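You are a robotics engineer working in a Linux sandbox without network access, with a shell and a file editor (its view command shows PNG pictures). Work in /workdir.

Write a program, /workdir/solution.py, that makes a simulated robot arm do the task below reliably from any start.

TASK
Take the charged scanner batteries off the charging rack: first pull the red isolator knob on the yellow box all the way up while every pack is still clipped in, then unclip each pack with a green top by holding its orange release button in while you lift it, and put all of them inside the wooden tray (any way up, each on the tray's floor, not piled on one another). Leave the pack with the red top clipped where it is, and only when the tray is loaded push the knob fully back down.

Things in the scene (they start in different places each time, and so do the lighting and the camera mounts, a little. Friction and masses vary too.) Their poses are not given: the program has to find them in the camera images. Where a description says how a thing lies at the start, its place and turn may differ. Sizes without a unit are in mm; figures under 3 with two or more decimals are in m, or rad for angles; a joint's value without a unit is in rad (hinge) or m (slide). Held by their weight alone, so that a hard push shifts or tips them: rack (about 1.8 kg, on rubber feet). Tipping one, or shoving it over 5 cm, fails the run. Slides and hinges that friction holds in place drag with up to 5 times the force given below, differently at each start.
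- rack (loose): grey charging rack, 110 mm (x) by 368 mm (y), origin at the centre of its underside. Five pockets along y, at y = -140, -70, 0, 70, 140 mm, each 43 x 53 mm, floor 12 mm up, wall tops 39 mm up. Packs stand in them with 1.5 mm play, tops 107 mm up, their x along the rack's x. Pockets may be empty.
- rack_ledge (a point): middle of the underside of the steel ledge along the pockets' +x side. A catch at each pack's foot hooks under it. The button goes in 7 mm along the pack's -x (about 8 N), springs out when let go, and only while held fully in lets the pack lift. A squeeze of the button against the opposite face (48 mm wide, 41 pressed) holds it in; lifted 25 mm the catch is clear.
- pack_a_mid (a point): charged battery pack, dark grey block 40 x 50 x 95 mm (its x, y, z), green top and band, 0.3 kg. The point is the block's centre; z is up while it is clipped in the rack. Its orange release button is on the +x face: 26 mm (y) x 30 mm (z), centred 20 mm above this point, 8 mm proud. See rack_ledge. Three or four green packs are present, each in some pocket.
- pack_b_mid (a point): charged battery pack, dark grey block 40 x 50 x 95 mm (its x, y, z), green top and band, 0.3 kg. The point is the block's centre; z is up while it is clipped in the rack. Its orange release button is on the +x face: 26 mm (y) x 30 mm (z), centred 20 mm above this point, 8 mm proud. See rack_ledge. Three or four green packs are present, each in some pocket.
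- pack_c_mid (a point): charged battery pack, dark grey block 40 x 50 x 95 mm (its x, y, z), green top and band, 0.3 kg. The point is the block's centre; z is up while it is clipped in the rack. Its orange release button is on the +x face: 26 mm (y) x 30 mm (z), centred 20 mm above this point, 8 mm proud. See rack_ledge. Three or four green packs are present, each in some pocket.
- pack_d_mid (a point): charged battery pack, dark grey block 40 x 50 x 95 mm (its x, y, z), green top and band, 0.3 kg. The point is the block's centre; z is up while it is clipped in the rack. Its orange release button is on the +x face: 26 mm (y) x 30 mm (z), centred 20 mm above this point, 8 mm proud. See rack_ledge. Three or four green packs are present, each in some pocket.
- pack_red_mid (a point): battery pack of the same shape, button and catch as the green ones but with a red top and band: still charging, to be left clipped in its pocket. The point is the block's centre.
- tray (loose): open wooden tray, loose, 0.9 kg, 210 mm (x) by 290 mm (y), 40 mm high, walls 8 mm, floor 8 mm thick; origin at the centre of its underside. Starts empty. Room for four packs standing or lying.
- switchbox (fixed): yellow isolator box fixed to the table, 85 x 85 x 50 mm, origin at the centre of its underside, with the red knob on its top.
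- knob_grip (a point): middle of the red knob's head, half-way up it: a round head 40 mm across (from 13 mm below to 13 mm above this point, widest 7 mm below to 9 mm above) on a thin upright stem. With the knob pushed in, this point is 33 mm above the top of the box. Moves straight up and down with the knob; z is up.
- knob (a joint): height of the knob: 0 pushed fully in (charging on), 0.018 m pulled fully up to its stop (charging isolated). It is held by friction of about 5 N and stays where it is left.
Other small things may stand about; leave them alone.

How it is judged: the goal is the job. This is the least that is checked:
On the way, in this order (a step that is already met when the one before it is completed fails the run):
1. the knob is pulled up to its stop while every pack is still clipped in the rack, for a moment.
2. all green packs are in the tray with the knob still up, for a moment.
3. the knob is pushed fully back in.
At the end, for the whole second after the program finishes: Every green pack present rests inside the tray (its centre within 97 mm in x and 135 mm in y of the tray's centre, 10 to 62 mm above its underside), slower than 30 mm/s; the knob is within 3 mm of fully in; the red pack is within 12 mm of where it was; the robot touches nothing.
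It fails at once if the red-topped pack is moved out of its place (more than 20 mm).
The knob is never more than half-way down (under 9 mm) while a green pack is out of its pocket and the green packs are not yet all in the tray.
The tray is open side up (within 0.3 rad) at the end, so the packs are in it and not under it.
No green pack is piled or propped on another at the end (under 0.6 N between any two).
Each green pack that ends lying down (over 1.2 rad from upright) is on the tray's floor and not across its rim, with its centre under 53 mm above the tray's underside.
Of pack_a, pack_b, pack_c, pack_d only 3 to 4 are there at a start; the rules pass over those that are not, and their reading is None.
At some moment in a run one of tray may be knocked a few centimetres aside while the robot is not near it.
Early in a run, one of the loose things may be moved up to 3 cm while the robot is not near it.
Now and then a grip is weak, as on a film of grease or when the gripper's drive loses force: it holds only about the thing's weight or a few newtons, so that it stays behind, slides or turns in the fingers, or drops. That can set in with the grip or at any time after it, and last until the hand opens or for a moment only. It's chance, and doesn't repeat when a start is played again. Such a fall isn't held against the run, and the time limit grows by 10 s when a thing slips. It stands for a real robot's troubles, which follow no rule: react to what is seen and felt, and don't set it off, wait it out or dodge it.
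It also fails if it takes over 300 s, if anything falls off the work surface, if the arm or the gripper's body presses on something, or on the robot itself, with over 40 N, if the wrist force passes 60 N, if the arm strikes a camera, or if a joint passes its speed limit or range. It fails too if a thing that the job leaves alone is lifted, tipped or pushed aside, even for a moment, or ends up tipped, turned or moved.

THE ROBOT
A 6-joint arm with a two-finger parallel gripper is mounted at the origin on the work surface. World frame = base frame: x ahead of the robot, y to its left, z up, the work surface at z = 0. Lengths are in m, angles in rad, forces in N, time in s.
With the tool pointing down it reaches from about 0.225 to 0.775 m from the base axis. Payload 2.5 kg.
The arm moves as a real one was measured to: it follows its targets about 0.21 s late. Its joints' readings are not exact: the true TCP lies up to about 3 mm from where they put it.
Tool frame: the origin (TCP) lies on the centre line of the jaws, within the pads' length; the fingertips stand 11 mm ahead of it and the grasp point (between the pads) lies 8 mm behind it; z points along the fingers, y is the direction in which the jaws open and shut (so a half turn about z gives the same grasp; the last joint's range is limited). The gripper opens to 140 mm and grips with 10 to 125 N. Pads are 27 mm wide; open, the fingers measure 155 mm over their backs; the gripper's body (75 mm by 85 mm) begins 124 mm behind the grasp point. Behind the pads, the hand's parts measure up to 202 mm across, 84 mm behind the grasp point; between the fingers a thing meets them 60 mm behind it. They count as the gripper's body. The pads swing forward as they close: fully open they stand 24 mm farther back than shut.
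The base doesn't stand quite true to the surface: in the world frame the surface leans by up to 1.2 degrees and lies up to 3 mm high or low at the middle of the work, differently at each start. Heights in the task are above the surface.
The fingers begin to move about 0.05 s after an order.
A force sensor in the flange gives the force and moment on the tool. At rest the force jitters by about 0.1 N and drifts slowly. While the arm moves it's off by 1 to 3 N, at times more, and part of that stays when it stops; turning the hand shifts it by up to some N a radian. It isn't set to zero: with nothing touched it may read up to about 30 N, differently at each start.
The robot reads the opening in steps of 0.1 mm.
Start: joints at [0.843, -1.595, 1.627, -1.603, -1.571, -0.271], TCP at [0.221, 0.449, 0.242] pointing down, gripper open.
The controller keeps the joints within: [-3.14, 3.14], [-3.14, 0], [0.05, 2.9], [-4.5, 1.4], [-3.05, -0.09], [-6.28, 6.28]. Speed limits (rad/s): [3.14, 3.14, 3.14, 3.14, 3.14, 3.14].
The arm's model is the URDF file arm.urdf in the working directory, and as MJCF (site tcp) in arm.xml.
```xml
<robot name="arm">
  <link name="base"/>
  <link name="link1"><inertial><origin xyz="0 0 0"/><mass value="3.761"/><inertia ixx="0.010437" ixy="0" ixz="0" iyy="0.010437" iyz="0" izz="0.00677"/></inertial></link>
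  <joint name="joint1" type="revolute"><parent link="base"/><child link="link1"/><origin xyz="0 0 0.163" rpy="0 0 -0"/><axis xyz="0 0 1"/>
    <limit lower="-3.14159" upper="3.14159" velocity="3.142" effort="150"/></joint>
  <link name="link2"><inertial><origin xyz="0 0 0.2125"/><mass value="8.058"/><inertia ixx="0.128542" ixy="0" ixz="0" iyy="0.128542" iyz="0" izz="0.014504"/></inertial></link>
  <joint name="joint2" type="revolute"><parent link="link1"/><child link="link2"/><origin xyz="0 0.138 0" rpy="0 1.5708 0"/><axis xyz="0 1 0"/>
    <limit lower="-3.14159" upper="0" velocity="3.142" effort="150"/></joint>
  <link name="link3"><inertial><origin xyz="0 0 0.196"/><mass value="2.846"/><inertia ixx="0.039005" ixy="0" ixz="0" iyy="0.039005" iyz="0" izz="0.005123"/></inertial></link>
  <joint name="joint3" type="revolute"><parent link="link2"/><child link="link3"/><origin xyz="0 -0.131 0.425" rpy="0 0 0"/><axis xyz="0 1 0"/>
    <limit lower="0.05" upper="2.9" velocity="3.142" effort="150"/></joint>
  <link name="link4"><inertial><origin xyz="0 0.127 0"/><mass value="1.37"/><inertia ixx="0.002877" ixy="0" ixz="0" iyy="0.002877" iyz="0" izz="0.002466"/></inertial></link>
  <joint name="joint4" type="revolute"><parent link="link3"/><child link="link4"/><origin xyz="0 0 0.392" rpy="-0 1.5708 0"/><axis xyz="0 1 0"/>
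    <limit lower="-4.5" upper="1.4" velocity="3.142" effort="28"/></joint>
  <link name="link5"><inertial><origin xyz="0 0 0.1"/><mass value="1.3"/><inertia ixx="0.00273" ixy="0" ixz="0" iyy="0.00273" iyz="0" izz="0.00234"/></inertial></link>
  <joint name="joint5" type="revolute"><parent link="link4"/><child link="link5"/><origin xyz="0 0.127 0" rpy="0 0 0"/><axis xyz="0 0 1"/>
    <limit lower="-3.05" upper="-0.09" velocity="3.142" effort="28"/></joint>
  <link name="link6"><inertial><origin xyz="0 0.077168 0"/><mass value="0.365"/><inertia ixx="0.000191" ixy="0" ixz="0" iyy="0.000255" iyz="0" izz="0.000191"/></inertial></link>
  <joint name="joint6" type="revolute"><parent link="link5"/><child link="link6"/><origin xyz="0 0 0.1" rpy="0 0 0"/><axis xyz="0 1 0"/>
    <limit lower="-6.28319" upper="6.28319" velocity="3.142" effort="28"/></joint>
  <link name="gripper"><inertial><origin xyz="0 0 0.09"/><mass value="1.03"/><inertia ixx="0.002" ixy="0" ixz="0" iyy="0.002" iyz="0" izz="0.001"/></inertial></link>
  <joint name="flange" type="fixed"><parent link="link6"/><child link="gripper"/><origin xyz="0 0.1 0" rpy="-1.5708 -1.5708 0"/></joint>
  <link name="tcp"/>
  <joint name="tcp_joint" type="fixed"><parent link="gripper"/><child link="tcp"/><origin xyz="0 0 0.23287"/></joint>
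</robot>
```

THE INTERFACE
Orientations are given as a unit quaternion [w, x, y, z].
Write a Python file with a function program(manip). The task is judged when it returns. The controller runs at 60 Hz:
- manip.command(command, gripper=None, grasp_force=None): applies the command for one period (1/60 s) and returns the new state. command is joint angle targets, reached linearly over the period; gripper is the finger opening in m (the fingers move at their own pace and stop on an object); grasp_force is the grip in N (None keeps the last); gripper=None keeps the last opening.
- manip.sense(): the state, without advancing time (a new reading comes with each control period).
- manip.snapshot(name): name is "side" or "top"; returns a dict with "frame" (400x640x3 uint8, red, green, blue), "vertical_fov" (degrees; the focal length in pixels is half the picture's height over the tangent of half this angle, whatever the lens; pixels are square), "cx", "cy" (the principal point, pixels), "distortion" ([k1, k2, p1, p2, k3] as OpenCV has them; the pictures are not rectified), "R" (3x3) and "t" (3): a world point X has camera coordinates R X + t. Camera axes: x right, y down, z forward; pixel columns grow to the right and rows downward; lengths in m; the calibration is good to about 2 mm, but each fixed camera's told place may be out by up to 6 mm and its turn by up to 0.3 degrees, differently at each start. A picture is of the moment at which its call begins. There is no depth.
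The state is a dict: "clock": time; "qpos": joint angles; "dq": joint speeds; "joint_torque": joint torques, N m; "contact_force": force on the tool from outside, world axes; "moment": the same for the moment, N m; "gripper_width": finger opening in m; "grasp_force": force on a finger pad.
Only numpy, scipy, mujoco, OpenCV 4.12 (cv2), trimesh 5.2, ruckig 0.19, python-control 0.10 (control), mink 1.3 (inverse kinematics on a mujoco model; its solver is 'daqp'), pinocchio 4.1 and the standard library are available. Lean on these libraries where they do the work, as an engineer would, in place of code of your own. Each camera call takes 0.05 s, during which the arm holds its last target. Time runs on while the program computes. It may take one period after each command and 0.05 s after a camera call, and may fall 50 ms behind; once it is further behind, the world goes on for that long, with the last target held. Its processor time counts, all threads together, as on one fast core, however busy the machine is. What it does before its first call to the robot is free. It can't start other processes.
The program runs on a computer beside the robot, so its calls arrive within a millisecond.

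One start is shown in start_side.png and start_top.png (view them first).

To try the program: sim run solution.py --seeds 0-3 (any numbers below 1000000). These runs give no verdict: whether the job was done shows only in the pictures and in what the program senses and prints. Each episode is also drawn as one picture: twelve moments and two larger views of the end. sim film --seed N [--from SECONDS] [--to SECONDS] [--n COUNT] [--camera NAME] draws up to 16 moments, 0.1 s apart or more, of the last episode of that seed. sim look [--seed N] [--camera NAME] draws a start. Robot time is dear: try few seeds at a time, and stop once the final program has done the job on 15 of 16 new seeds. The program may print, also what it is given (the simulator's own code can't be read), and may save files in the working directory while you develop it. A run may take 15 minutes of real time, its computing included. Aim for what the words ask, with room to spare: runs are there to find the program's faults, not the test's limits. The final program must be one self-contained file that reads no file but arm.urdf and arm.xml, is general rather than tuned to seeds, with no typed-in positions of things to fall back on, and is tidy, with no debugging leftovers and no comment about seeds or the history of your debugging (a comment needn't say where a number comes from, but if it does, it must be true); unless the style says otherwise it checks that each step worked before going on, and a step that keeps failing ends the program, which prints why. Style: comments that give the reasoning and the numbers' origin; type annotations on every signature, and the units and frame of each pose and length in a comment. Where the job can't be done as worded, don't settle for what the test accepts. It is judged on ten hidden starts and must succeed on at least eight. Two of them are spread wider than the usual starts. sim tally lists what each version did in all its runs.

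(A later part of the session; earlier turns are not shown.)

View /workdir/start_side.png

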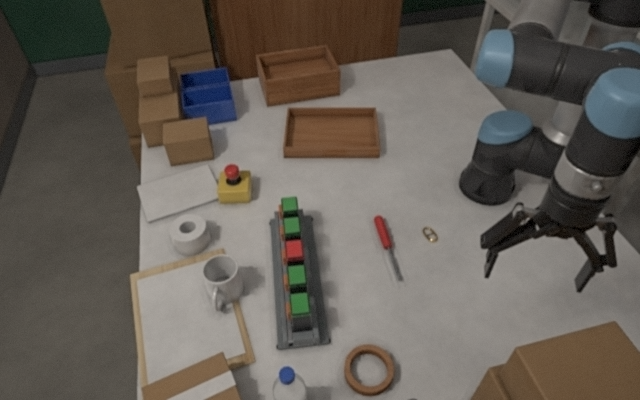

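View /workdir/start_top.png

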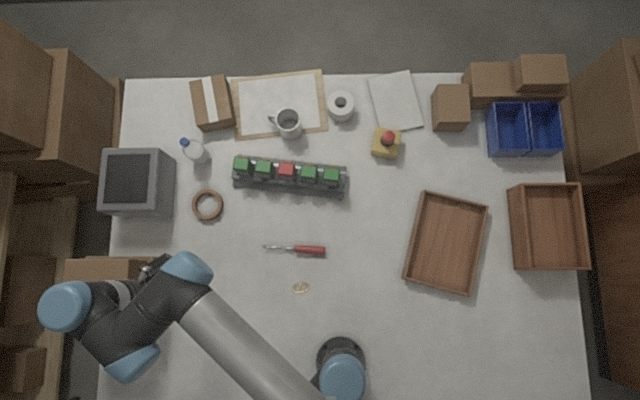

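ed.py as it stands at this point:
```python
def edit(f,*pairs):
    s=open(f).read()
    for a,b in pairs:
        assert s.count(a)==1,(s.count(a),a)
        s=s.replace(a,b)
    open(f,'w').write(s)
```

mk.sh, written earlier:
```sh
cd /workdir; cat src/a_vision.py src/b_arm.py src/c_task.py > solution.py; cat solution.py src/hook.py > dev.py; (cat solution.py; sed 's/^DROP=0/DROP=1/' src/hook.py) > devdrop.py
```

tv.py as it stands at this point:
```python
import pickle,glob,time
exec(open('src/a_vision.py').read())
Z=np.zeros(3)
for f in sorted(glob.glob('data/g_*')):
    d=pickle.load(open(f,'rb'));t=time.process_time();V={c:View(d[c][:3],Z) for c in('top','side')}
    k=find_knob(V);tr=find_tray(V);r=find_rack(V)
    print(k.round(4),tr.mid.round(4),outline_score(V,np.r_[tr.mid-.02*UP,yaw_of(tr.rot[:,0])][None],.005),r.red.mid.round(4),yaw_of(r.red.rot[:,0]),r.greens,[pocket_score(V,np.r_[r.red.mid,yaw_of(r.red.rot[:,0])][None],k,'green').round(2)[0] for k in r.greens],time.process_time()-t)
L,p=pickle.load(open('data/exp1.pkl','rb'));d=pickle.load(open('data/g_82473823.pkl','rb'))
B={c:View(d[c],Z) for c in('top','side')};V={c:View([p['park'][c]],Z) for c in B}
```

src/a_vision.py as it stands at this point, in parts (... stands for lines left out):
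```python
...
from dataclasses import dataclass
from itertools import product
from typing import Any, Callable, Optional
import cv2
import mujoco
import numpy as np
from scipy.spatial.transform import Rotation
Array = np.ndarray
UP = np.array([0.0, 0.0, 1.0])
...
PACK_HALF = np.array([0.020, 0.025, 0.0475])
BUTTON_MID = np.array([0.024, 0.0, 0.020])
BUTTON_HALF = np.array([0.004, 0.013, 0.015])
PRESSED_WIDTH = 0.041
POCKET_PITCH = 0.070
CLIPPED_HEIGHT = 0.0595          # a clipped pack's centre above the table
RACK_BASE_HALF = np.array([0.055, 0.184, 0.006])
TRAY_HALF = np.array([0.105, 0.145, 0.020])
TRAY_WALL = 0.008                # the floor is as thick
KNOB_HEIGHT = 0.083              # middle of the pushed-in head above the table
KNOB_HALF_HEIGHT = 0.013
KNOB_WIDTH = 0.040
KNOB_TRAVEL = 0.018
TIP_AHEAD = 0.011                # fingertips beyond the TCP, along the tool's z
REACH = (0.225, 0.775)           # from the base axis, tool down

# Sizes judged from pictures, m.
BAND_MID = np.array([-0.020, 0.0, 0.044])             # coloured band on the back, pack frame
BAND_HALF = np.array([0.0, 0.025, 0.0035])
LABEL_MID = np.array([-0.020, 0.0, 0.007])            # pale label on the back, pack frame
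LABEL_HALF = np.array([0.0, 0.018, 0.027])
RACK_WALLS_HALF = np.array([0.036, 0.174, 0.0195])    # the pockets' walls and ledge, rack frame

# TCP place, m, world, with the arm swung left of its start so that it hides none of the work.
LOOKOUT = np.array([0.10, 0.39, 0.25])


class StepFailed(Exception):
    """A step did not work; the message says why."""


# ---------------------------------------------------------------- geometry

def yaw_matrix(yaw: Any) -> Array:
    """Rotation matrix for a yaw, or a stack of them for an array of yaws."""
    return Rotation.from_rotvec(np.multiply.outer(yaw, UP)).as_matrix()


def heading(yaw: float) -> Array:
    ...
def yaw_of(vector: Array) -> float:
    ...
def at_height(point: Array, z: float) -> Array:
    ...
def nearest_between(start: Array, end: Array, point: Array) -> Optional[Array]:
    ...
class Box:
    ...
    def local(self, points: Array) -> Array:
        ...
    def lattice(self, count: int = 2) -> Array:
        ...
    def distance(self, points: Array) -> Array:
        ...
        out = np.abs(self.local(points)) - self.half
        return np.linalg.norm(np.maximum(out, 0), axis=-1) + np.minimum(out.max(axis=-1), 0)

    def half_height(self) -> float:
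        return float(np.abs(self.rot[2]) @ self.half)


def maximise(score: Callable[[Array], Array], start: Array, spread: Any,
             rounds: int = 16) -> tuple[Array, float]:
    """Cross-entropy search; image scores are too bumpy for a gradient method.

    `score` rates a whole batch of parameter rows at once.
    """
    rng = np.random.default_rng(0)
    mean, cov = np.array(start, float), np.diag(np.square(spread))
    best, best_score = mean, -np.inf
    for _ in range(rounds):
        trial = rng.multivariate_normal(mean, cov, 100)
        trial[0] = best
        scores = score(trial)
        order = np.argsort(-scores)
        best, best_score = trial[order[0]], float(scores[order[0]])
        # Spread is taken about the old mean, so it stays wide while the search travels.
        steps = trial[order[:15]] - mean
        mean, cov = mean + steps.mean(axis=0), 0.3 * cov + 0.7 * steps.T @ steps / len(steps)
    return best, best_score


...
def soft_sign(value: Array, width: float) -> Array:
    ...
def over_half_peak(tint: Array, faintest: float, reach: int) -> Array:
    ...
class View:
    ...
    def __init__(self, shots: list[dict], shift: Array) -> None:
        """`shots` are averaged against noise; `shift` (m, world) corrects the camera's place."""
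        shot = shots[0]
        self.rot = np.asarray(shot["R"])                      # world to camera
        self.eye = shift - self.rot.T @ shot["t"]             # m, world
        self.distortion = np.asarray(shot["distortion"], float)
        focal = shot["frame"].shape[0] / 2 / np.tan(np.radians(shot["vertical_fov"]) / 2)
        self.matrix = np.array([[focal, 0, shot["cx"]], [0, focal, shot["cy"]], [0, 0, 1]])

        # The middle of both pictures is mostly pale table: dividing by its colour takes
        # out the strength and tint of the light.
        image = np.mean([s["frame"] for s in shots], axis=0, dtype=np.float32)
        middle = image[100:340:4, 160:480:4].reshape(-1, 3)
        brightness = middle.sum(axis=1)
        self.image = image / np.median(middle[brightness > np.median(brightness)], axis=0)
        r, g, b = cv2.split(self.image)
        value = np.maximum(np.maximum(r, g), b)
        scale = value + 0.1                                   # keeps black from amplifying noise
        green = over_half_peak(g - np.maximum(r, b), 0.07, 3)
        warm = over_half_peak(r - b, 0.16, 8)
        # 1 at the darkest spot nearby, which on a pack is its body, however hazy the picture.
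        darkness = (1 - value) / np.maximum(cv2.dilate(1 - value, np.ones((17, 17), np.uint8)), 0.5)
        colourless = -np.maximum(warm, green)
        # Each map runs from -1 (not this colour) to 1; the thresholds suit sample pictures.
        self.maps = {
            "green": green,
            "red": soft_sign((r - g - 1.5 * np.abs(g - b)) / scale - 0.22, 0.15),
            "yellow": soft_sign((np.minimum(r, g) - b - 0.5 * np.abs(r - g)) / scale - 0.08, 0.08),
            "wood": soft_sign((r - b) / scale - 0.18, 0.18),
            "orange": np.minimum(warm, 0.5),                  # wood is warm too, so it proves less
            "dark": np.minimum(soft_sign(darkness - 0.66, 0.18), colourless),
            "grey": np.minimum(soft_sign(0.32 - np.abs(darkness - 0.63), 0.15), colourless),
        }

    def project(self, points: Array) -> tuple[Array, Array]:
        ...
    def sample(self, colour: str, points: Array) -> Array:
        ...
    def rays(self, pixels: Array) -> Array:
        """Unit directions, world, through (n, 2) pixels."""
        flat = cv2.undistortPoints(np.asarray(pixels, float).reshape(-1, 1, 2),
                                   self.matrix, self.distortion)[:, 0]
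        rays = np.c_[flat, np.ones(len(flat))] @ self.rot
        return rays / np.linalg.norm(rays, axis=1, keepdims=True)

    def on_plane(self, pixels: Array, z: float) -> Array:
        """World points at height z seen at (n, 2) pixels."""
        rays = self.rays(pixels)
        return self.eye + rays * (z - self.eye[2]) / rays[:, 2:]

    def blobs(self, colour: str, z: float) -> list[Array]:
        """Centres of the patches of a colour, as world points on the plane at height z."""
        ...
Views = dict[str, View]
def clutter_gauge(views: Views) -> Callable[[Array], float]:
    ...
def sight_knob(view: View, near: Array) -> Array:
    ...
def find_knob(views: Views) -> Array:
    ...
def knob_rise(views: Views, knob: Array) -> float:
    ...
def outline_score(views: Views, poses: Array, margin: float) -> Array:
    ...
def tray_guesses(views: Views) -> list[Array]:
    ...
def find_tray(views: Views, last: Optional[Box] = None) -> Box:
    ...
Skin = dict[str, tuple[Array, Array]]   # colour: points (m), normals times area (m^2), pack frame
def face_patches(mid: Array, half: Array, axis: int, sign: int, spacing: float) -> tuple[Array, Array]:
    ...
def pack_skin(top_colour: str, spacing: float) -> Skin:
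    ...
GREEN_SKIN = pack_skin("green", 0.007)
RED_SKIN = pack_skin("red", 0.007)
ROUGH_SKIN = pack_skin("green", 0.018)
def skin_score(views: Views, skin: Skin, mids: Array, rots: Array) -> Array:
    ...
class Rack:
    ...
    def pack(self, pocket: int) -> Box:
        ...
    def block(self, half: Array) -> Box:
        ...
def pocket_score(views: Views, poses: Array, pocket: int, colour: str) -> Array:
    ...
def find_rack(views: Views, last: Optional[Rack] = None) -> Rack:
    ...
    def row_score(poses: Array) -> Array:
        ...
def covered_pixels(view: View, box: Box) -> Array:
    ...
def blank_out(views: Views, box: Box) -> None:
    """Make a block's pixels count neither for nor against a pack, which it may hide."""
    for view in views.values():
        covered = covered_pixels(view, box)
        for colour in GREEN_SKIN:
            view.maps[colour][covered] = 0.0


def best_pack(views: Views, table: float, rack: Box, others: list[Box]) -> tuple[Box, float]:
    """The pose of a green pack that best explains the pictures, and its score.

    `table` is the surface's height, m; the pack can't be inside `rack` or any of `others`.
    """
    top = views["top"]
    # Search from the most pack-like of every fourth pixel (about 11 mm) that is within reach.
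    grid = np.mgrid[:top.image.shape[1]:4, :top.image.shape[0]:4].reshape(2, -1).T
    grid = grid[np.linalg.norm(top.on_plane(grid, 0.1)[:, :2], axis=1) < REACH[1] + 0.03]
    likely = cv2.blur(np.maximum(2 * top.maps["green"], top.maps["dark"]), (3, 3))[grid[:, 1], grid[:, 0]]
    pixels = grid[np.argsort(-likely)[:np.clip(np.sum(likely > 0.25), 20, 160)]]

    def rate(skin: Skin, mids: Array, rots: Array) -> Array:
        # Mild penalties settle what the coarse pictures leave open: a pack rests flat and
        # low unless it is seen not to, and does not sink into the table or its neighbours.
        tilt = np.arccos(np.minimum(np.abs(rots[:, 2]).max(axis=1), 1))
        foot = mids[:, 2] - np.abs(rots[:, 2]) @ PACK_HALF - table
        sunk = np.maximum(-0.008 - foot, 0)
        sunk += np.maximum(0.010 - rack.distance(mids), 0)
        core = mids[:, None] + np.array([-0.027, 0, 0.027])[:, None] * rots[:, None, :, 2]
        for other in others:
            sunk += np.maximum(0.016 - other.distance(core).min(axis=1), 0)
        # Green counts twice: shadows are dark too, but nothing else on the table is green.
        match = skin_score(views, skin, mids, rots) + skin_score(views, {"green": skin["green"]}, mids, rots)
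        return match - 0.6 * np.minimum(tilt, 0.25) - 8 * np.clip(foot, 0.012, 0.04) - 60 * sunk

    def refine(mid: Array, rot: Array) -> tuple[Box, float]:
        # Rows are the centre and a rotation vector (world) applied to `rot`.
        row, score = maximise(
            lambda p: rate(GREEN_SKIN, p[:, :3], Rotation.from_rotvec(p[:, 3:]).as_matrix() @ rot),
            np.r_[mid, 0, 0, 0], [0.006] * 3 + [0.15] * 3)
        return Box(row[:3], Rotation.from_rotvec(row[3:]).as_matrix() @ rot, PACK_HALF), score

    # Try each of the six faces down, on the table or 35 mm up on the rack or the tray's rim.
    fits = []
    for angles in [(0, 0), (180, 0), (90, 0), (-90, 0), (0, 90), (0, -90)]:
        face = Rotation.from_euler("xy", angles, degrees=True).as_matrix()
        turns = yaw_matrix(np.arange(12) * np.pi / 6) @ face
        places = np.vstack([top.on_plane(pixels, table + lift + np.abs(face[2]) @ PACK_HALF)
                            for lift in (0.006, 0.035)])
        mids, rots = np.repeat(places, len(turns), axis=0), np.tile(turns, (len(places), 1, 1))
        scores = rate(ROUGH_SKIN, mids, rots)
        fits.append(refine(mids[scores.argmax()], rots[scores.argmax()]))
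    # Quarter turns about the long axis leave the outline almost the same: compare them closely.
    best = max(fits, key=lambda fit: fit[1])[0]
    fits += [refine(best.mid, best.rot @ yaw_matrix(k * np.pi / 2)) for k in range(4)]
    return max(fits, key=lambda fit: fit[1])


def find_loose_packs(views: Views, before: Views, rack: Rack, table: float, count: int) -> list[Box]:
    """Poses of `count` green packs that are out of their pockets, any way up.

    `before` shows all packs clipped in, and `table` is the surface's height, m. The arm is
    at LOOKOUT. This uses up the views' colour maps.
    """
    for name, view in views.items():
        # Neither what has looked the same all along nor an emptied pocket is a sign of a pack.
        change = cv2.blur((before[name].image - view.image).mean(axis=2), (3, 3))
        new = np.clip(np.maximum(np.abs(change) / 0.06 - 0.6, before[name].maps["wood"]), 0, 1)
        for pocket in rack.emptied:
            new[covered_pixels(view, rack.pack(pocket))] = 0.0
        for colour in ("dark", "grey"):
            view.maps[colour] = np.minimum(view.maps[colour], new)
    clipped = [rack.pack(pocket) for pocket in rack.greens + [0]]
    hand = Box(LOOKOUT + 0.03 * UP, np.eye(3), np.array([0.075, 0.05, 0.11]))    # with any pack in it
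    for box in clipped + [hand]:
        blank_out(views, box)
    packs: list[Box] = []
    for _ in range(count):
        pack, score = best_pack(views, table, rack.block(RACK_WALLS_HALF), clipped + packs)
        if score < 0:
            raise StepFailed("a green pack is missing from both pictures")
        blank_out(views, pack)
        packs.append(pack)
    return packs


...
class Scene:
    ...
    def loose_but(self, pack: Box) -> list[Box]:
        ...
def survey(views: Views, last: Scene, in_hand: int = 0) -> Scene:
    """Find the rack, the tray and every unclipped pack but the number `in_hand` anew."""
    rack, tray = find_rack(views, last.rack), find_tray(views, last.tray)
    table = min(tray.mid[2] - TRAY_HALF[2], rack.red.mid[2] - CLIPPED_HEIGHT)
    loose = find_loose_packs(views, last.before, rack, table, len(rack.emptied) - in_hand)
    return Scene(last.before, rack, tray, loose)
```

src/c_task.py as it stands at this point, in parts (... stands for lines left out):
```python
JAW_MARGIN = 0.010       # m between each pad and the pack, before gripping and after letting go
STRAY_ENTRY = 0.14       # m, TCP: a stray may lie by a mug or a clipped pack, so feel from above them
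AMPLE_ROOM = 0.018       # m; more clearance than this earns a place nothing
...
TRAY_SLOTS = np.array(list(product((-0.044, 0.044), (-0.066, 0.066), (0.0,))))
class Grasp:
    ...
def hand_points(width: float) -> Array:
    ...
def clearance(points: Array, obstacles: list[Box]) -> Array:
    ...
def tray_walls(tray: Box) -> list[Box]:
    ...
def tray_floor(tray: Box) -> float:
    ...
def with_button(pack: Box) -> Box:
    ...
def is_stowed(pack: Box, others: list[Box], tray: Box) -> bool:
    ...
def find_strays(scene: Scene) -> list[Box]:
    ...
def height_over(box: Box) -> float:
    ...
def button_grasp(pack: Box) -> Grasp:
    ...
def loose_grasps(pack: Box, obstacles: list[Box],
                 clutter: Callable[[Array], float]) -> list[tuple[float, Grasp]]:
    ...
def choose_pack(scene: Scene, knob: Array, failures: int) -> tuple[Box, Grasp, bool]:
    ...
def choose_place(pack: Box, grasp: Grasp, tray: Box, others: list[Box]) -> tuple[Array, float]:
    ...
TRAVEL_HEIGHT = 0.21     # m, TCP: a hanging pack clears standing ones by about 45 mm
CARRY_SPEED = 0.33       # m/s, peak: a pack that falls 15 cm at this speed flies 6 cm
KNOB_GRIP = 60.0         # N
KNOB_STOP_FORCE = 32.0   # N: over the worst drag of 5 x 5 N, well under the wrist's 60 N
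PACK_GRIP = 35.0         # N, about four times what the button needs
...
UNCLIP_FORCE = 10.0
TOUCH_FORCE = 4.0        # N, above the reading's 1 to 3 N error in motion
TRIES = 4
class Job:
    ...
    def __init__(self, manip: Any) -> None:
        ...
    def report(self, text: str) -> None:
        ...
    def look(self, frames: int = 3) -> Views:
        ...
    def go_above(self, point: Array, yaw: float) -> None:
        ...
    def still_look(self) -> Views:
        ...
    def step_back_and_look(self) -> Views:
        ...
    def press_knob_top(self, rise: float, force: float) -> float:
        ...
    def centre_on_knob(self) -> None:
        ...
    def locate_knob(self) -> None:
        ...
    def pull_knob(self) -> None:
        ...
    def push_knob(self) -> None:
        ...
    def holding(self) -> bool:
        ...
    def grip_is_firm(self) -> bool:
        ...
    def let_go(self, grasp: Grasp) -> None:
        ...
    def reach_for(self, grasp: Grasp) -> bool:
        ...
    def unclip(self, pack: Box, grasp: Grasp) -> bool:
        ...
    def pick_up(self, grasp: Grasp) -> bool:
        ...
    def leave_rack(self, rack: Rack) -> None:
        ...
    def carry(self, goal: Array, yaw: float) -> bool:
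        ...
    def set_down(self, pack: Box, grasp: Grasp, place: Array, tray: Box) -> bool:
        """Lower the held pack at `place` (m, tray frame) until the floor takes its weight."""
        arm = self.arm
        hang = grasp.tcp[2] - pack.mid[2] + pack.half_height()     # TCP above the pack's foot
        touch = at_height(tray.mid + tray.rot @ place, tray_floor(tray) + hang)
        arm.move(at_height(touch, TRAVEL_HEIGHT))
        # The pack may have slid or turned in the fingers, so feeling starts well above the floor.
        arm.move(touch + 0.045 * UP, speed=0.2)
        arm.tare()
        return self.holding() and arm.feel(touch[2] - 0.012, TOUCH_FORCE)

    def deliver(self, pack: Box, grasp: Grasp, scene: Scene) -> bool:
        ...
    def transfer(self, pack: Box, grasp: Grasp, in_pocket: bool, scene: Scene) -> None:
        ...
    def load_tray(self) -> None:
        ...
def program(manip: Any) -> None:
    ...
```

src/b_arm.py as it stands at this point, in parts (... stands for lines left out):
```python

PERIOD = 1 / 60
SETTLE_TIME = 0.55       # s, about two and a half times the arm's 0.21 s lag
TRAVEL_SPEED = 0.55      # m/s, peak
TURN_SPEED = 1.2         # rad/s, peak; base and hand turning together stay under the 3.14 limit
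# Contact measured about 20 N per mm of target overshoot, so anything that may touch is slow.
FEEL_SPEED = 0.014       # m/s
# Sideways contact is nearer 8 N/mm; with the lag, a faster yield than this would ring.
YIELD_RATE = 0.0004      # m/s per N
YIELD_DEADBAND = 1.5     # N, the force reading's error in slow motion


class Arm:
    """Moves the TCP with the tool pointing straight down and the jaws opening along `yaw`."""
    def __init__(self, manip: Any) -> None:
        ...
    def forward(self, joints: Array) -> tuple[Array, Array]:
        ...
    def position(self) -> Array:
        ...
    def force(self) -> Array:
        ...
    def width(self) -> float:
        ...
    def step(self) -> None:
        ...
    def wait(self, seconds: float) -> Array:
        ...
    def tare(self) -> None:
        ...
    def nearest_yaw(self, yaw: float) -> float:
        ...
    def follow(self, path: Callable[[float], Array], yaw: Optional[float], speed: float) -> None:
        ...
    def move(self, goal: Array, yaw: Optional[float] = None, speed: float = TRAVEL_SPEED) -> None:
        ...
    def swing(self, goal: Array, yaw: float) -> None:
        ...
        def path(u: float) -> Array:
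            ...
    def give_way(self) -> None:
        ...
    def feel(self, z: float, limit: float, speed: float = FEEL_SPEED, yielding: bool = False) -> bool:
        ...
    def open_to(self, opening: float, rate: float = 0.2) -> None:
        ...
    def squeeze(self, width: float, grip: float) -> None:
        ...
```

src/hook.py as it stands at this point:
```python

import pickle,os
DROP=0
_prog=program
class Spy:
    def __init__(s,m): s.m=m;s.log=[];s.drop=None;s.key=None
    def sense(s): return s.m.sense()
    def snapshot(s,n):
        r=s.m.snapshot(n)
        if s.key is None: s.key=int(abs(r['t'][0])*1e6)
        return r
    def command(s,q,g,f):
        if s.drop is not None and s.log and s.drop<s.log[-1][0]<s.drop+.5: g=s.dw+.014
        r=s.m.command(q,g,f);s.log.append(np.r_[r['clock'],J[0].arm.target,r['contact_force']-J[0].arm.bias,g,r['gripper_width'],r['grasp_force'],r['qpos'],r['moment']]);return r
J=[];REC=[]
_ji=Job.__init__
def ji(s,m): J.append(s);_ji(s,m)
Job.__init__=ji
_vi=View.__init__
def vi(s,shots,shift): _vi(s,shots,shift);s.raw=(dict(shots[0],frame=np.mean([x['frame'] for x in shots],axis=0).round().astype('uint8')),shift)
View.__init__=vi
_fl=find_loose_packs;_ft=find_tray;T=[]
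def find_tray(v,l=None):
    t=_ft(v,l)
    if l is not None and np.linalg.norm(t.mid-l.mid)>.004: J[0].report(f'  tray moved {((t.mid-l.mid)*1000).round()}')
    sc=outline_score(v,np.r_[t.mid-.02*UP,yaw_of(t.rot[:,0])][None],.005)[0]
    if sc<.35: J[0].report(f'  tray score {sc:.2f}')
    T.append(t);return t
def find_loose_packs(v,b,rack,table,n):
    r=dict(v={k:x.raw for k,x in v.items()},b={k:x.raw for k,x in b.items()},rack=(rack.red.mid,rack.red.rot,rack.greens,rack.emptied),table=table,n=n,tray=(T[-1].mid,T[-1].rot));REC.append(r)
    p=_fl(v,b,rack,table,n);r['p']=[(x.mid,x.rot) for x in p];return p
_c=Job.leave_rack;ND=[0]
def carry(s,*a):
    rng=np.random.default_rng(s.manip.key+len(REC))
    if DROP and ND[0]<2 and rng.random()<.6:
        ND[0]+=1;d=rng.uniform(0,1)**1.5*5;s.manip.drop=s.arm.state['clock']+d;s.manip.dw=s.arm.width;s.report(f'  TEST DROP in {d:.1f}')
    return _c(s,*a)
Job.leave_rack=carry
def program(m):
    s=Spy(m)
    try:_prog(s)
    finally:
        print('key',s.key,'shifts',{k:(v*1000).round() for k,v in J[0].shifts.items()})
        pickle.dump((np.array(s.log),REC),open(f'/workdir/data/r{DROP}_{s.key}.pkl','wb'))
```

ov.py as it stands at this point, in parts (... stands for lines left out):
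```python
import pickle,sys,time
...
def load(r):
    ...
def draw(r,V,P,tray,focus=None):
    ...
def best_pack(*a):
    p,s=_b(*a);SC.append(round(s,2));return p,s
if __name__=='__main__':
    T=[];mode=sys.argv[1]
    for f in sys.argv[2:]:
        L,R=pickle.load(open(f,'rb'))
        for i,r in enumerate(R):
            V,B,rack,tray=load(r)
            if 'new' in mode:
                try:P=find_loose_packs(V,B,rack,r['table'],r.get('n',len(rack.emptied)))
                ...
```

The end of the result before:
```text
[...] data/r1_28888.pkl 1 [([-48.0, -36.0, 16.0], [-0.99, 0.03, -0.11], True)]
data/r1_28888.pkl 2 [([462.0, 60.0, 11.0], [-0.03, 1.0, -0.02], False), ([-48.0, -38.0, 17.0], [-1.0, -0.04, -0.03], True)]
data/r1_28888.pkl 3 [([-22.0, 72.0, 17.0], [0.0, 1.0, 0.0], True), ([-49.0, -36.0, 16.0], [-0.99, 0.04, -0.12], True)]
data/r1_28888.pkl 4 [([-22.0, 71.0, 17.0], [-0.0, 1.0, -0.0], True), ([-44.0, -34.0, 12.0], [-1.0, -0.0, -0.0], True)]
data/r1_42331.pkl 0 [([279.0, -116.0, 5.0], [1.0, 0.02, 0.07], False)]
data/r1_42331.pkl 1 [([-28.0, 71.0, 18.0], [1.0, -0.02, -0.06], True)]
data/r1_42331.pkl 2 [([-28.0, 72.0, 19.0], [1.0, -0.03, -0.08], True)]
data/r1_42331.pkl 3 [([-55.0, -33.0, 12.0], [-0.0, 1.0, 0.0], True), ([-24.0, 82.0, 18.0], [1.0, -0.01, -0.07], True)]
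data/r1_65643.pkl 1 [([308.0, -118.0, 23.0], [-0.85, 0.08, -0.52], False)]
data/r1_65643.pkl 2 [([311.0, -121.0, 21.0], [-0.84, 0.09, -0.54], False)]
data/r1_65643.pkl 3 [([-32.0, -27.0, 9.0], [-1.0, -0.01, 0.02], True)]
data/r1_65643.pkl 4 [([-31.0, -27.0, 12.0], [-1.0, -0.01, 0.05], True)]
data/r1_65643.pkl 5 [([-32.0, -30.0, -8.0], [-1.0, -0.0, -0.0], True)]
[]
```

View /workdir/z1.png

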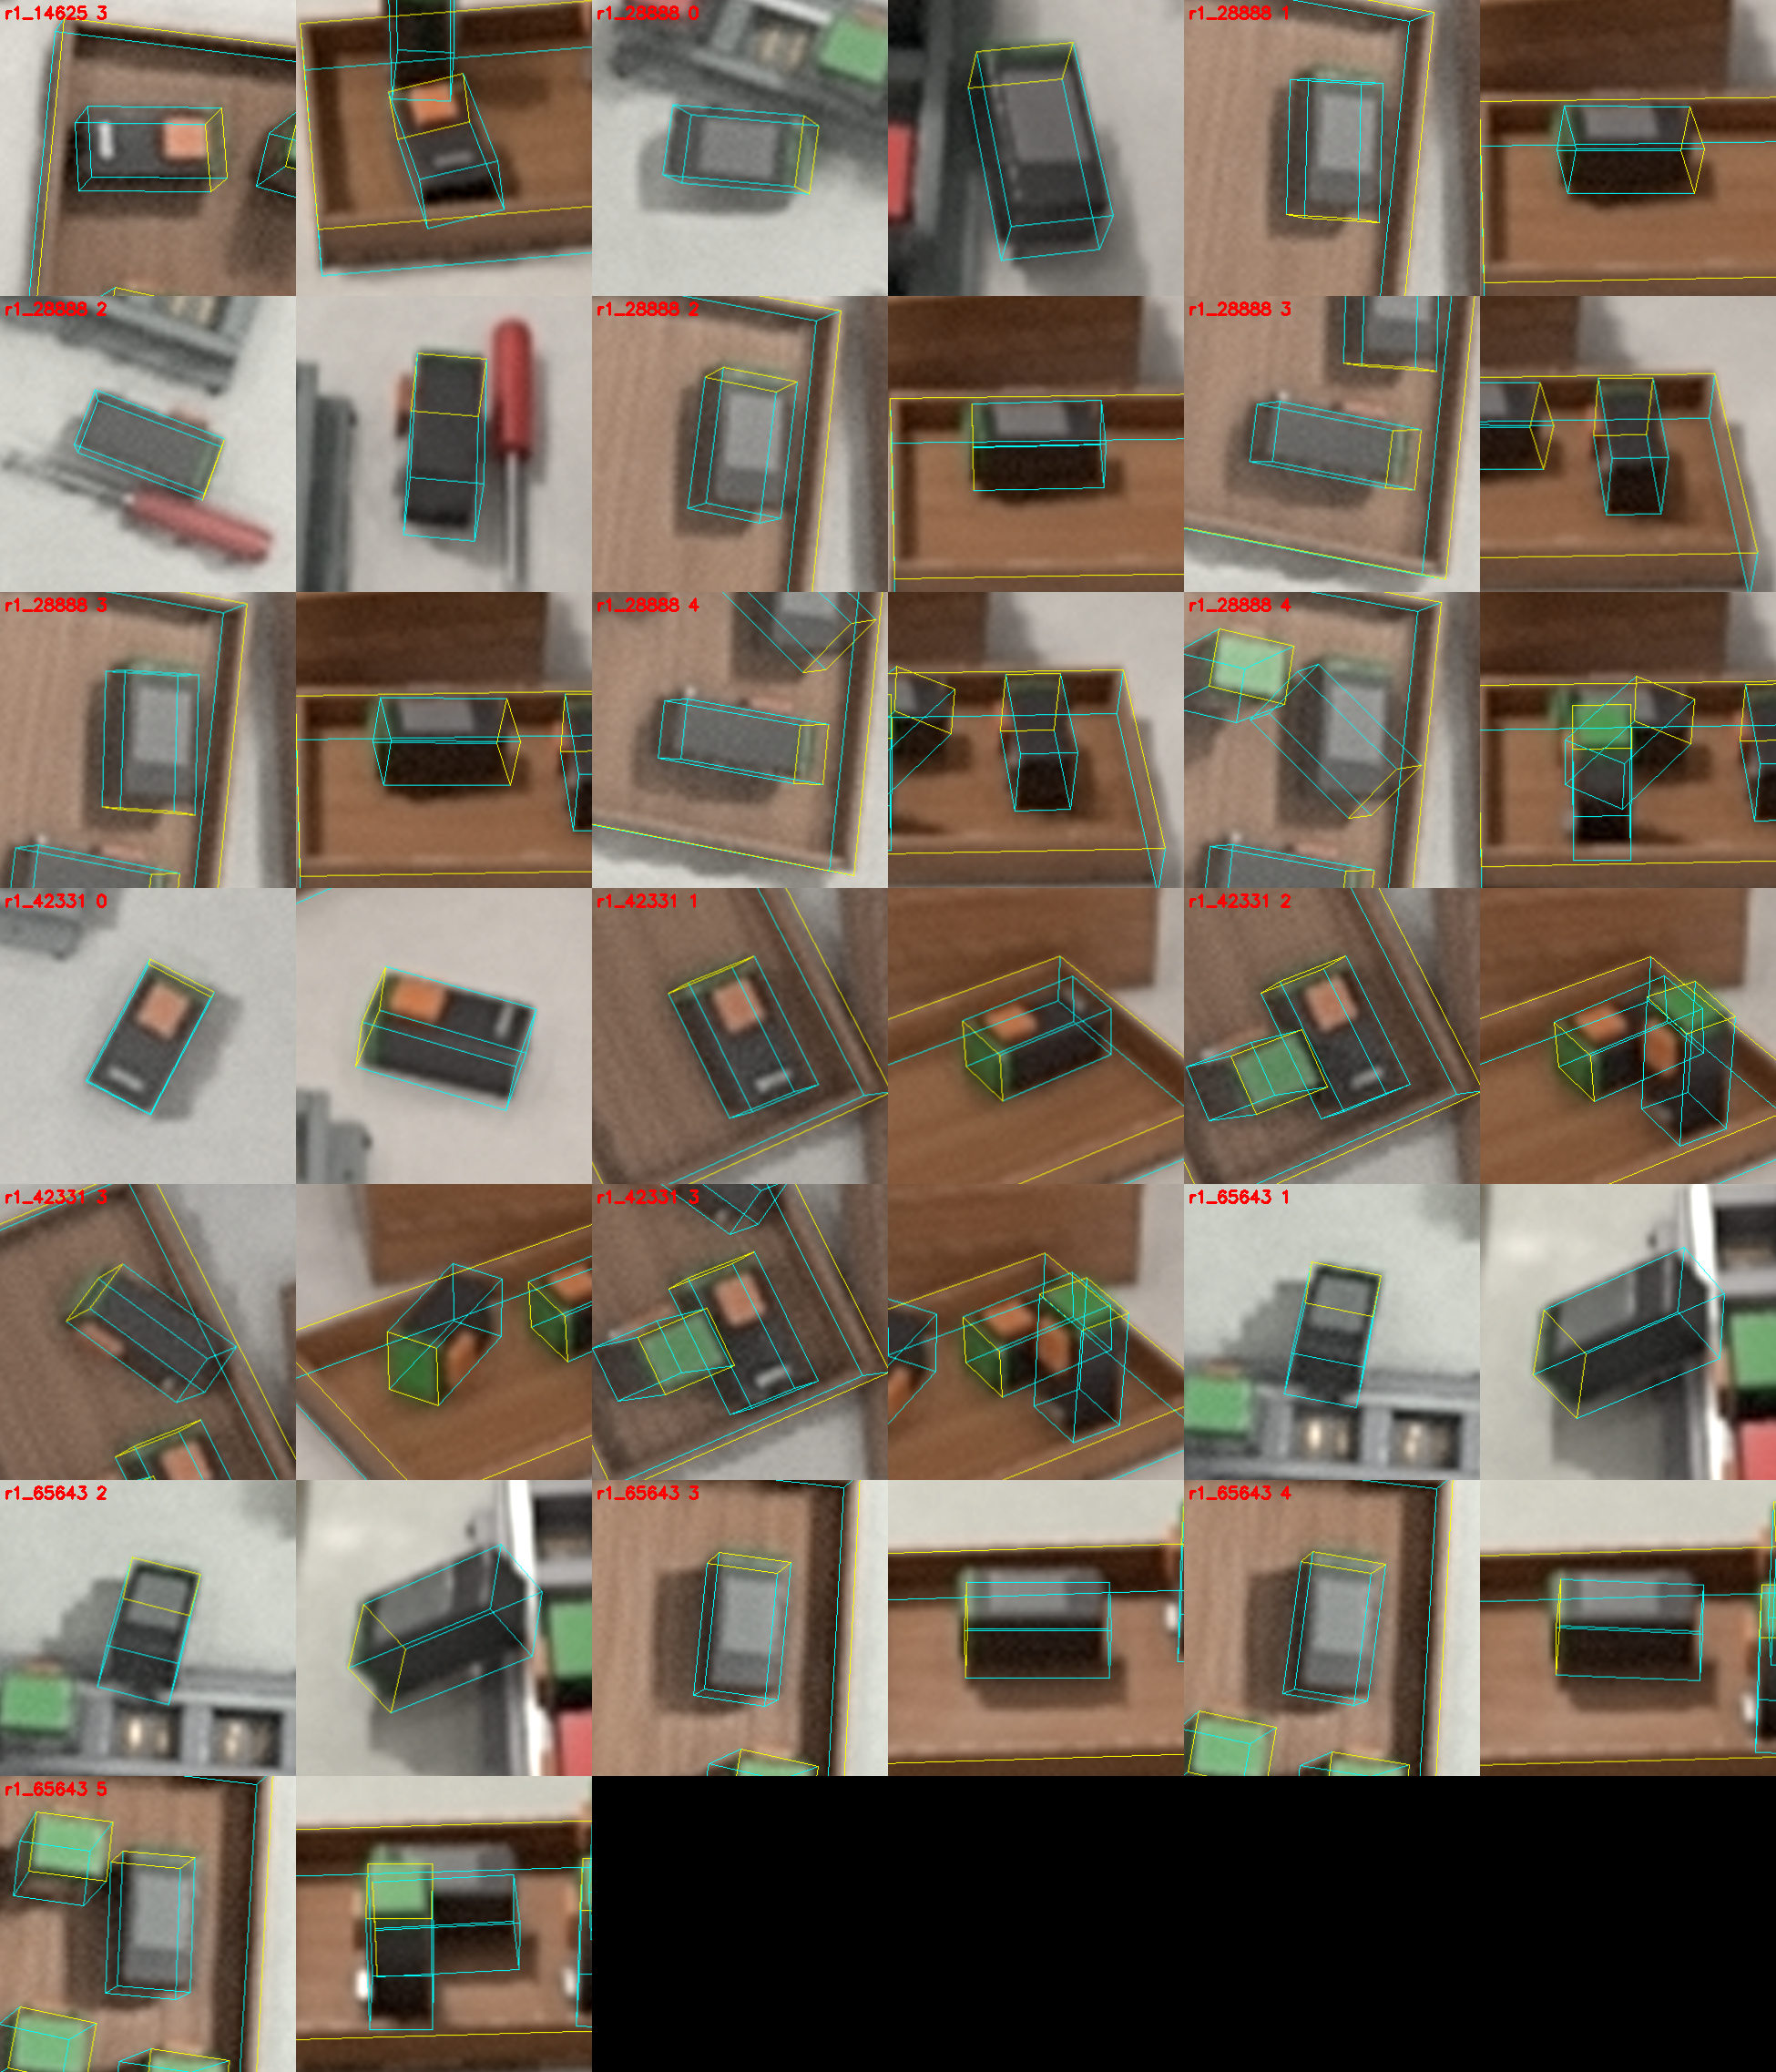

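```bash
cd /workdir; python3 - <<'E'
from ed import edit
edit('src/a_vision.py',
('0.32 - np.abs(darkness - 0.63)','0.36 - np.abs(darkness - 0.59)'),
('def best_pack(views: Views, table: float, rack: Box, others','def best_pack(views: Views, ground: Ground, rack: Box, others'),
("`table` is the surface's height, m; the pack can't be inside","The pack can't be below `ground` or inside"),
('@ PACK_HALF - table\n','@ PACK_HALF - ground(mids)\n'),('np.clip(foot, 0.012, 0.04)','np.clip(foot, 0.008, 0.035)'),
('''        places = np.vstack([top.on_plane(pixels, table + lift + np.abs(face[2]) @ PACK_HALF)
                            for lift in (0.006, 0.035)])''','''        resting = ground(top.on_plane(pixels, 0.0))[:, None] + np.abs(face[2]) @ PACK_HALF
        places = np.vstack([top.on_plane(pixels, resting + lift) for lift in (0.003, 0.030)])'''),
('on the table or 35 mm up','on the ground or 30 mm up'),
('''def on_plane(self, pixels: Array, z: float) -> Array:
        """World points at height z seen at (n, 2) pixels."""''','''def on_plane(self, pixels: Array, z: float | Array) -> Array:
        """World points seen at (n, 2) pixels, at height z (m; one number, or a column of n)."""'''),
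('def yaw_matrix(yaw: Any)','def yaw_matrix(yaw: float | Array)'),('spread: Any','spread: list[float]'),
('rack: Rack, table: float, count: int) -> list[Box]:','rack: Rack, ground: Ground,\n                     count: int) -> list[Box]:'),
('''clipped in, and `table` is the surface's height, m. The arm is
    at LOOKOUT. This uses up the views' colour maps.''','''clipped in; in both the arm is at LOOKOUT. The search uses up
    the colour maps of `views`.'''),
('best_pack(views, table,','best_pack(views, ground,'),
('''    table = min(tray.mid[2] - TRAY_HALF[2], rack.red.mid[2] - CLIPPED_HEIGHT)
    loose = find_loose_packs(views, last.before, rack, table,''','''    feet = np.array([tray.mid - TRAY_HALF[2] * UP, rack.red.mid - CLIPPED_HEIGHT * UP])

    def ground(points: Array) -> Array:
        # The table leans, so the nearer of the tray and the rack tells its height better.
        weights = 1 / (np.sum((points[:, None] - feet) ** 2, axis=2) + 1e-4)
        in_tray = np.all(np.abs(tray.local(points))[:, :2] < TRAY_HALF[:2], axis=1)
        return weights @ feet[:, 2] / weights.sum(axis=1) + in_tray * TRAY_WALL

    loose = find_loose_packs(views, last.before, rack, ground,'''),
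('''pack frame


def face_patches''','''pack frame
Ground = Callable[[Array], Array]       # height (m, world) of the table or tray under world points


def face_patches'''))
edit('src/c_task.py',('touch[2] - 0.012, TOUCH','touch[2] - 0.02, TOUCH'))
edit('src/b_arm.py',('# Sideways contact is nearer 8 N/mm; with the lag, a faster yield than this would ring.','# For a sideways stiffness estimated at 8 N/mm the loop gain is about 3/s, stable with the lag.'))
edit('src/hook.py',('table=table,n=n','n=n'))
edit('ov.py',("find_loose_packs(V,B,rack,r['table'],r.get('n',len(rack.emptied)))","survey(V,Scene(B,rack,tray,[]),len(rack.emptied)-r.get('n',len(rack.emptied))).loose"))
E
sh mk.sh; cat dev.py - > devx.py <<'E'
_d=Job.deliver
def deliver(s,p,g,sc):
    if len(sc.loose)==2: sc.tray.mid=sc.tray.mid+[.02,.02,0]
    return _d(s,p,g,sc)
Job.deliver=deliver
_p=Job.pull_knob
def pk(s):
    s.manip.drop=s.arm.state['clock']+4.5;s.manip.dw=.04
    _c=s.manip.command
    def c(q,g,f):
        t=s.manip.log[-1][0]
        return _c(q,.05 if t0<t<t0+4 else g,f)
    t0=s.manip.drop;s.manip.command=c
    _p(s)
Job.pull_knob=pk
E
OMP_NUM_THREADS=1 python3 ov.py newodd data/r1_* old/r1_613.pkl old/r1_52097.pkl old/r1_7343.pkl & sim run devx.py --seeds 16-17; wait
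```

```bash
cd /workdir; sed -n '/^# -* the job/,$p' solution.py | head -190; awk 'length>105' solution.py; python3 -m pyflakes solution.py
```

```text
data/r1_14625.pkl 3 [([36.0, -59.0, 19.0], [1.0, 0.05, -0.03], True)]
data/r1_28888.pkl 0 [([670.0, 1.0, 20.0], [-1.0, 0.01, 0.05], False)]
data/r1_28888.pkl 1 [([-48.0, -36.0, 16.0], [-0.99, 0.04, -0.11], True)]
data/r1_28888.pkl 2 [([462.0, 59.0, 12.0], [-0.03, 1.0, -0.02], False), ([-47.0, -38.0, 17.0], [-1.0, -0.03, -0.01], True)]
data/r1_28888.pkl 3 [([-14.0, 71.0, 21.0], [0.0, 1.0, -0.0], True), ([-50.0, -38.0, 16.0], [-1.0, -0.0, -0.0], True)]
data/r1_28888.pkl 4 [([-14.0, 71.0, 21.0], [0.0, 1.0, -0.0], True), ([-44.0, -34.0, 12.0], [-1.0, 0.0, -0.0], True)]
data/r1_42331.pkl 0 [([279.0, -116.0, 5.0], [1.0, 0.02, 0.08], False)]
data/r1_42331.pkl 1 [([-28.0, 70.0, 19.0], [1.0, -0.01, -0.06], True)]
data/r1_42331.pkl 2 [([-27.0, 72.0, 20.0], [1.0, -0.02, -0.07], True)]
data/r1_42331.pkl 3 [([-55.0, -33.0, 12.0], [-0.0, 1.0, 0.0], True), ([-24.0, 82.0, 18.0], [1.0, -0.01, -0.07], True)]
data/r1_65643.pkl 1 [([309.0, -120.0, 22.0], [-0.84, 0.09, -0.54], False)]
data/r1_65643.pkl 2 [([311.0, -120.0, 23.0], [-0.84, 0.1, -0.54], False)]
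data/r1_65643.pkl 3 [([-30.0, -25.0, 16.0], [-1.0, -0.0, 0.0], True)]
data/r1_65643.pkl 4 [([-30.0, -25.0, 16.0], [-1.0, -0.0, 0.0], True)]
data/r1_65643.pkl 5 [([-28.0, -24.0, 16.0], [-1.0, 0.0, 0.0], True)]
old/r1_613.pkl 1 [([512.0, 66.0, 2.0], [-1.0, 0.01, -0.01], False)]
old/r1_52097.pkl 1 [([32.0, -91.0, 25.0], [-0.84, -0.1, 0.53], False)]
old/r1_52097.pkl 2 [([28.0, -62.0, 19.0], [-1.0, -0.03, 0.05], True)]
old/r1_52097.pkl 3 [([28.0, -62.0, 18.0], [-1.0, -0.03, 0.03], True)]
old/r1_7343.pkl 1 [([292.0, 140.0, 16.0], [-1.0, 0.07, 0.06], False)]
old/r1_7343.pkl 2 [([157.0, -135.0, 37.0], [-0.06, -0.1, -0.99], False)]
old/r1_7343.pkl 3 [([46.0, 64.0, 44.0], [-0.0, -0.0, -1.0], True)]
old/r1_7343.pkl 4 [([47.0, 65.0, 44.0], [-0.0, -0.0, -1.0], True)]
old/r1_7343.pkl 5 [([45.0, 64.0, 42.0], [0.0, -0.0, -1.0], True)]
[0.81, 0.75, 0.83, 0.76, 1.03, 0.59, 1.03, 0.9, 0.59, 0.35, 2.36, 0.63, 1.51, 1.29, 1.15, 1.27, 1.18, 0.89, 0.3, 1.15, 1.41, 1.3, 0.93, 1.31, 1.29, 0.77, 0.98, 1.37, 1.01, 1.36, 1.0, 1.04, 0.55, 1.11, 0.79, 0.54, 1.08, 1.1, 0.81, 0.3, 0.98, 0.98, 0.99, 1.12, 1.66, 1.13, 1.46, 1.13, 1.48, 1.2, 1.27, 1.29, 2.11, 1.29, 1.29, 0.84, 1.42, 0.86, 1.28, 1.43, 0.88, 1.45, 0.88, 0.84, 0.9]
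seed 16: ran (136.23 s, 5.65 s of it while the program computed)
  peaks (forces smoothed over 0.04 s; joint_speed as a share of its limit): {'wrist_N': 36.05, 'joint_speed': 0.6}
  printed:
     24.8 s: the knob's stop was not reached (seen 10 mm up)
     31.5 s: the knob is up
     60.2 s: 1 of 3 packs in the tray, 0 astray
     86.0 s: 2 of 3 packs in the tray, 0 astray
    102.0 s:   tray moved [-18. -22.  -0.]
    102.0 s: the tray has moved
    106.7 s:   tray moved [-20. -20.  -0.]
    122.8 s:   tray moved [-20. -20.   0.]
    122.8 s: 3 of 3 packs in the tray, 0 astray
    134.6 s: the knob is down
    key 9666 shifts {'top': array([5., 5., 1.]), 'side': array([-5.,  2., -3.])}
seed 17: ran (141.7 s, 5.3 s of it while the program computed)
  peaks (forces smoothed over 0.04 s; joint_speed as a share of its limit): {'wrist_N': 35.69, 'joint_speed': 0.38}
  printed:
     25.9 s: the knob's stop was not reached (seen 9 mm up)
     32.5 s: the knob is up
     61.5 s: 1 of 3 packs in the tray, 0 astray
     77.2 s:   tray moved [-2. -4. -1.]
     77.2 s:   tray score 0.34
     87.5 s: 2 of 3 packs in the tray, 0 astray
    104.7 s:   tray moved [-21. -19.   7.]
    104.7 s:   tray score 0.30
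    104.7 s: the tray has moved
    110.3 s:   tray moved [-22. -18.   7.]
    117.3 s:   tray score 0.32
    128.4 s:   tray moved [-22. -19.   6.]
    128.4 s: 3 of 3 packs in the tray, 0 astray
    140.1 s: the knob is down
    key 43230 shifts {'top': array([ 5., -3.,  2.]), 'side': array([-2.,  2., -2.])}
seed 16 drawn, picture: /workdir/pics/film_23_16.png
seed 17 drawn, picture: /workdir/pics/film_23_17.png
2 run
```

```text
# ---------------------------------------------------------------- the job

TRAVEL_HEIGHT = 0.21     # m, TCP: a hanging pack clears standing ones by about 45 mm
CARRY_SPEED = 0.33       # m/s, peak: a pack that falls 15 cm at this speed flies 6 cm
KNOB_GRIP = 60.0         # N
KNOB_STOP_FORCE = 32.0   # N: over the worst drag of 5 x 5 N, well under the wrist's 60 N
PACK_GRIP = 35.0         # N, about four times what the button needs
# N: the pack's 3 N and some rubbing, but too little to raise one end of the loaded rack far.
UNCLIP_FORCE = 10.0
TOUCH_FORCE = 4.0        # N, above the reading's 1 to 3 N error in motion
TRIES = 4


class Job:
    """The task's steps and what has been learnt about the scene."""

    def __init__(self, manip: Any) -> None:
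        self.manip = manip
        self.arm = Arm(manip)
        self.shifts = {"top": np.zeros(3), "side": np.zeros(3)}   # camera corrections, m, world
        self.knob = np.zeros(3)                                   # pushed-in head, m, world

    def report(self, text: str) -> None:
        print(f"{self.arm.state['clock']:5.1f} s: {text}")

    def look(self, frames: int = 3) -> Views:
        return {name: View([self.manip.snapshot(name) for _ in range(frames)], shift)
                for name, shift in self.shifts.items()}

    def go_above(self, point: Array, yaw: float) -> None:
        """Rise to travel height, then swing over `point` (m, world)."""
        if self.arm.target[2] < TRAVEL_HEIGHT - 0.001:
            self.arm.move(at_height(self.arm.target, TRAVEL_HEIGHT))
        self.arm.swing(at_height(point, max(point[2], TRAVEL_HEIGHT)), yaw)

    def still_look(self) -> Views:
        """Pictures taken while nothing moves; a knock in mid-look would blur them."""
        for _ in range(TRIES):
            self.arm.wait(SETTLE_TIME)
            views = self.look()
            change = np.abs(self.look(frames=1)["top"].image - views["top"].image).max(axis=2)
            if np.sum(cv2.blur(change, (3, 3)) > 0.12) < 30:
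                break
        return views

    def step_back_and_look(self) -> Views:
        # The same yaw and opening each time keep the pictures alike and the last joint unwound.
        self.go_above(LOOKOUT, 0.0)
        self.arm.opening = 0.07
        return self.still_look()

    # ------------------------------------------------------------ the knob

    def press_knob_top(self, rise: float, force: float) -> float:
        """Press shut fingertips on the knob, expected `rise` (m) up; return the head's height, m."""
        arm = self.arm
        touch = self.knob + (KNOB_HALF_HEIGHT + TIP_AHEAD) * UP
        arm.opening = 0.0
        self.go_above(touch, 0.0)
        arm.move(touch + (rise + 0.006) * UP)
        arm.tare()
        if not arm.feel(touch[2] - 0.02, force, speed=0.010 if force <= TOUCH_FORCE else 0.006):
            raise StepFailed("the fingertips did not meet the knob")
        return float(arm.position[2] - KNOB_HALF_HEIGHT - TIP_AHEAD)

    def centre_on_knob(self) -> None:
        """Close until one pad touches: the opening left over is twice the hand's offset."""
        arm = self.arm
        jaws, opening = heading(arm.yaw), arm.opening
        arm.tare()
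        while abs(arm.force @ jaws) < 1.5 and arm.state["grasp_force"] < 2.0:
            if arm.opening < KNOB_WIDTH / 2:
                raise StepFailed("the knob is not between the fingers")
            arm.opening -= 0.015 * PERIOD
            arm.step()
        offset = np.sign(arm.force @ jaws) * max(arm.width - KNOB_WIDTH, 0.0) / 2
        arm.open_to(opening)
        arm.move(arm.target + offset * jaws)

    def locate_knob(self) -> None:
        """See the knob, feel its exact place, and shift each camera to agree with the arm."""
        arm = self.arm
        views = self.look()
        self.knob = find_knob(views)
        rays = {name: sight_knob(view, self.knob) for name, view in views.items()}
        self.knob[2] = self.press_knob_top(0.014, TOUCH_FORCE)    # it may be seen 14 mm too low
        arm.move(arm.target + 0.010 * UP)
        arm.open_to(KNOB_WIDTH + 0.036)
        arm.move(self.knob - 0.003 * UP, speed=0.05)
        self.centre_on_knob()
        arm.move(arm.target, arm.yaw - np.pi / 2)
        self.centre_on_knob()
        self.knob = at_height(arm.target, self.knob[2])
        for name, ray in rays.items():
            miss = self.knob - views[name].eye
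            self.shifts[name] = miss - (miss @ ray) * ray

    def pull_knob(self) -> None:
        """With the fingers round the knob, pull until its stop is felt, and see that it is up."""
        arm = self.arm
        rise = 0.0
        for _ in range(TRIES):
            arm.move(self.knob + (rise - 0.003) * UP, speed=0.2)
            arm.tare()
            arm.squeeze(KNOB_WIDTH, KNOB_GRIP)
            stopped = arm.feel(self.knob[2] + KNOB_TRAVEL + 0.006, KNOB_STOP_FORCE,
                               speed=0.006, yielding=True)
            arm.wait(0.2)
            arm.open_to(KNOB_WIDTH + 2 * JAW_MARGIN)
            arm.move(at_height(arm.target, TRAVEL_HEIGHT))
            rise = float(np.clip(knob_rise(self.look(), self.knob), 0, KNOB_TRAVEL))
            if stopped and rise > KNOB_TRAVEL - 0.005:             # a pixel is about 4 mm of height
                self.report("the knob is up")
                return
            self.report(f"the knob's stop was not reached (seen {1000 * rise:.0f} mm up)")
        raise StepFailed("the knob would not come up to its stop")

    def push_knob(self) -> None:
        """Press the knob down until it is felt at the height at which it was first found."""
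        for _ in range(TRIES):
            left = self.press_knob_top(KNOB_TRAVEL, KNOB_STOP_FORCE) - self.knob[2]
            self.arm.move(at_height(self.arm.target, TRAVEL_HEIGHT))
            if left < 0.001 and knob_rise(self.look(), self.knob) < 0.005:
                self.report("the knob is down")
                return
            self.report(f"the knob is not fully down (felt {1000 * left:.0f} mm up)")
        raise StepFailed("the knob would not go fully down")

    # ------------------------------------------------------------ the packs

    def holding(self) -> bool:
        """The fingers are ordered shut, so they stay apart only on a pack."""
        return self.arm.width > 0.75 * PRESSED_WIDTH

    def grip_is_firm(self) -> bool:
        return self.holding() and self.arm.state["grasp_force"] > PACK_GRIP / 2

    def let_go(self, grasp: Grasp) -> None:
        # Slowly, so that the button's spring doesn't flick the pack over.
        self.arm.open_to(min(max(grasp.width, self.arm.width) + 2 * JAW_MARGIN, 0.14), rate=0.05)

    def reach_for(self, grasp: Grasp) -> bool:
        """Bring the open fingers down round a pack; False if something stops them short."""
        arm = self.arm
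        arm.opening = min(grasp.width + 2 * JAW_MARGIN, 0.14)
        self.go_above(grasp.tcp, arm.nearest_yaw(grasp.yaw))
        arm.move(at_height(grasp.tcp, grasp.entry))
        arm.tare()
        if arm.feel(grasp.tcp[2], TOUCH_FORCE + 1.0, speed=0.022):
            if arm.target[2] > grasp.tcp[2] + 0.012:
                self.report("the fingers met something on the way down")
                return False
            arm.move(arm.target + 0.005 * UP)      # the pads swing forward as they close
        arm.tare()
        return True

    def unclip(self, pack: Box, grasp: Grasp) -> bool:
        """Squeeze the button in and draw the pack out of its pocket."""
        arm = self.arm
        # Pressing the button moves the middle of what is gripped by half the button's travel.
        arm.move(arm.target - (grasp.width - PRESSED_WIDTH) / 2 * pack.rot[:, 0])
        arm.squeeze(PRESSED_WIDTH, PACK_GRIP)
        if not self.holding() or arm.width > PRESSED_WIDTH + 0.001:
            self.report(f"the button is not held in (opening {1000 * arm.width:.1f} mm)")
            return False
        # A catch that still holds shows in the first few millimetres; the pocket is 27 mm deep.
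        start = arm.target[2]
        for lift, speed in ((0.005, 0.008), (0.032, 0.025)):
            caught = arm.feel(start + lift, UNCLIP_FORCE, speed, yielding=True)
            if caught or not self.grip_is_firm():
                self.report("the pack is caught in its pocket" if caught else "the grip is weak")
                arm.feel(start, TOUCH_FORCE, yielding=True)
                return False
        return True

    def pick_up(self, grasp: Grasp) -> bool:
        """Grip a pack that is out of its pocket and ease it off whatever it rests on."""
        arm = self.arm
        arm.squeeze(grasp.width - 2 * BUTTON_HALF[0], PACK_GRIP)
        if not self.holding():
            self.report("the fingers closed on nothing")
            return False
        start = arm.target[2]
        caught = arm.feel(start + 0.025, UNCLIP_FORCE, speed=0.02, yielding=True)
        if caught or not self.grip_is_firm():
            self.report("the pack is caught on something" if caught else "the grip is weak")
            arm.feel(start, TOUCH_FORCE, yielding=True)
            return False
        return True

        view.maps["busy"] = cv2.blur(cv2.morphologyEx(edges, cv2.MORPH_CLOSE, disc) / np.float32(255), (5, 5))
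    return lambda points: float(np.min([v.sample("busy", points[None]) for v in views.values()], axis=0).mean())
    likely = cv2.blur(np.maximum(2 * top.maps["green"], top.maps["dark"]), (3, 3))[grid[:, 1], grid[:, 0]]
        match = skin_score(views, skin, mids, rots) + skin_score(views, {"green": skin["green"]}, mids, rots)
```

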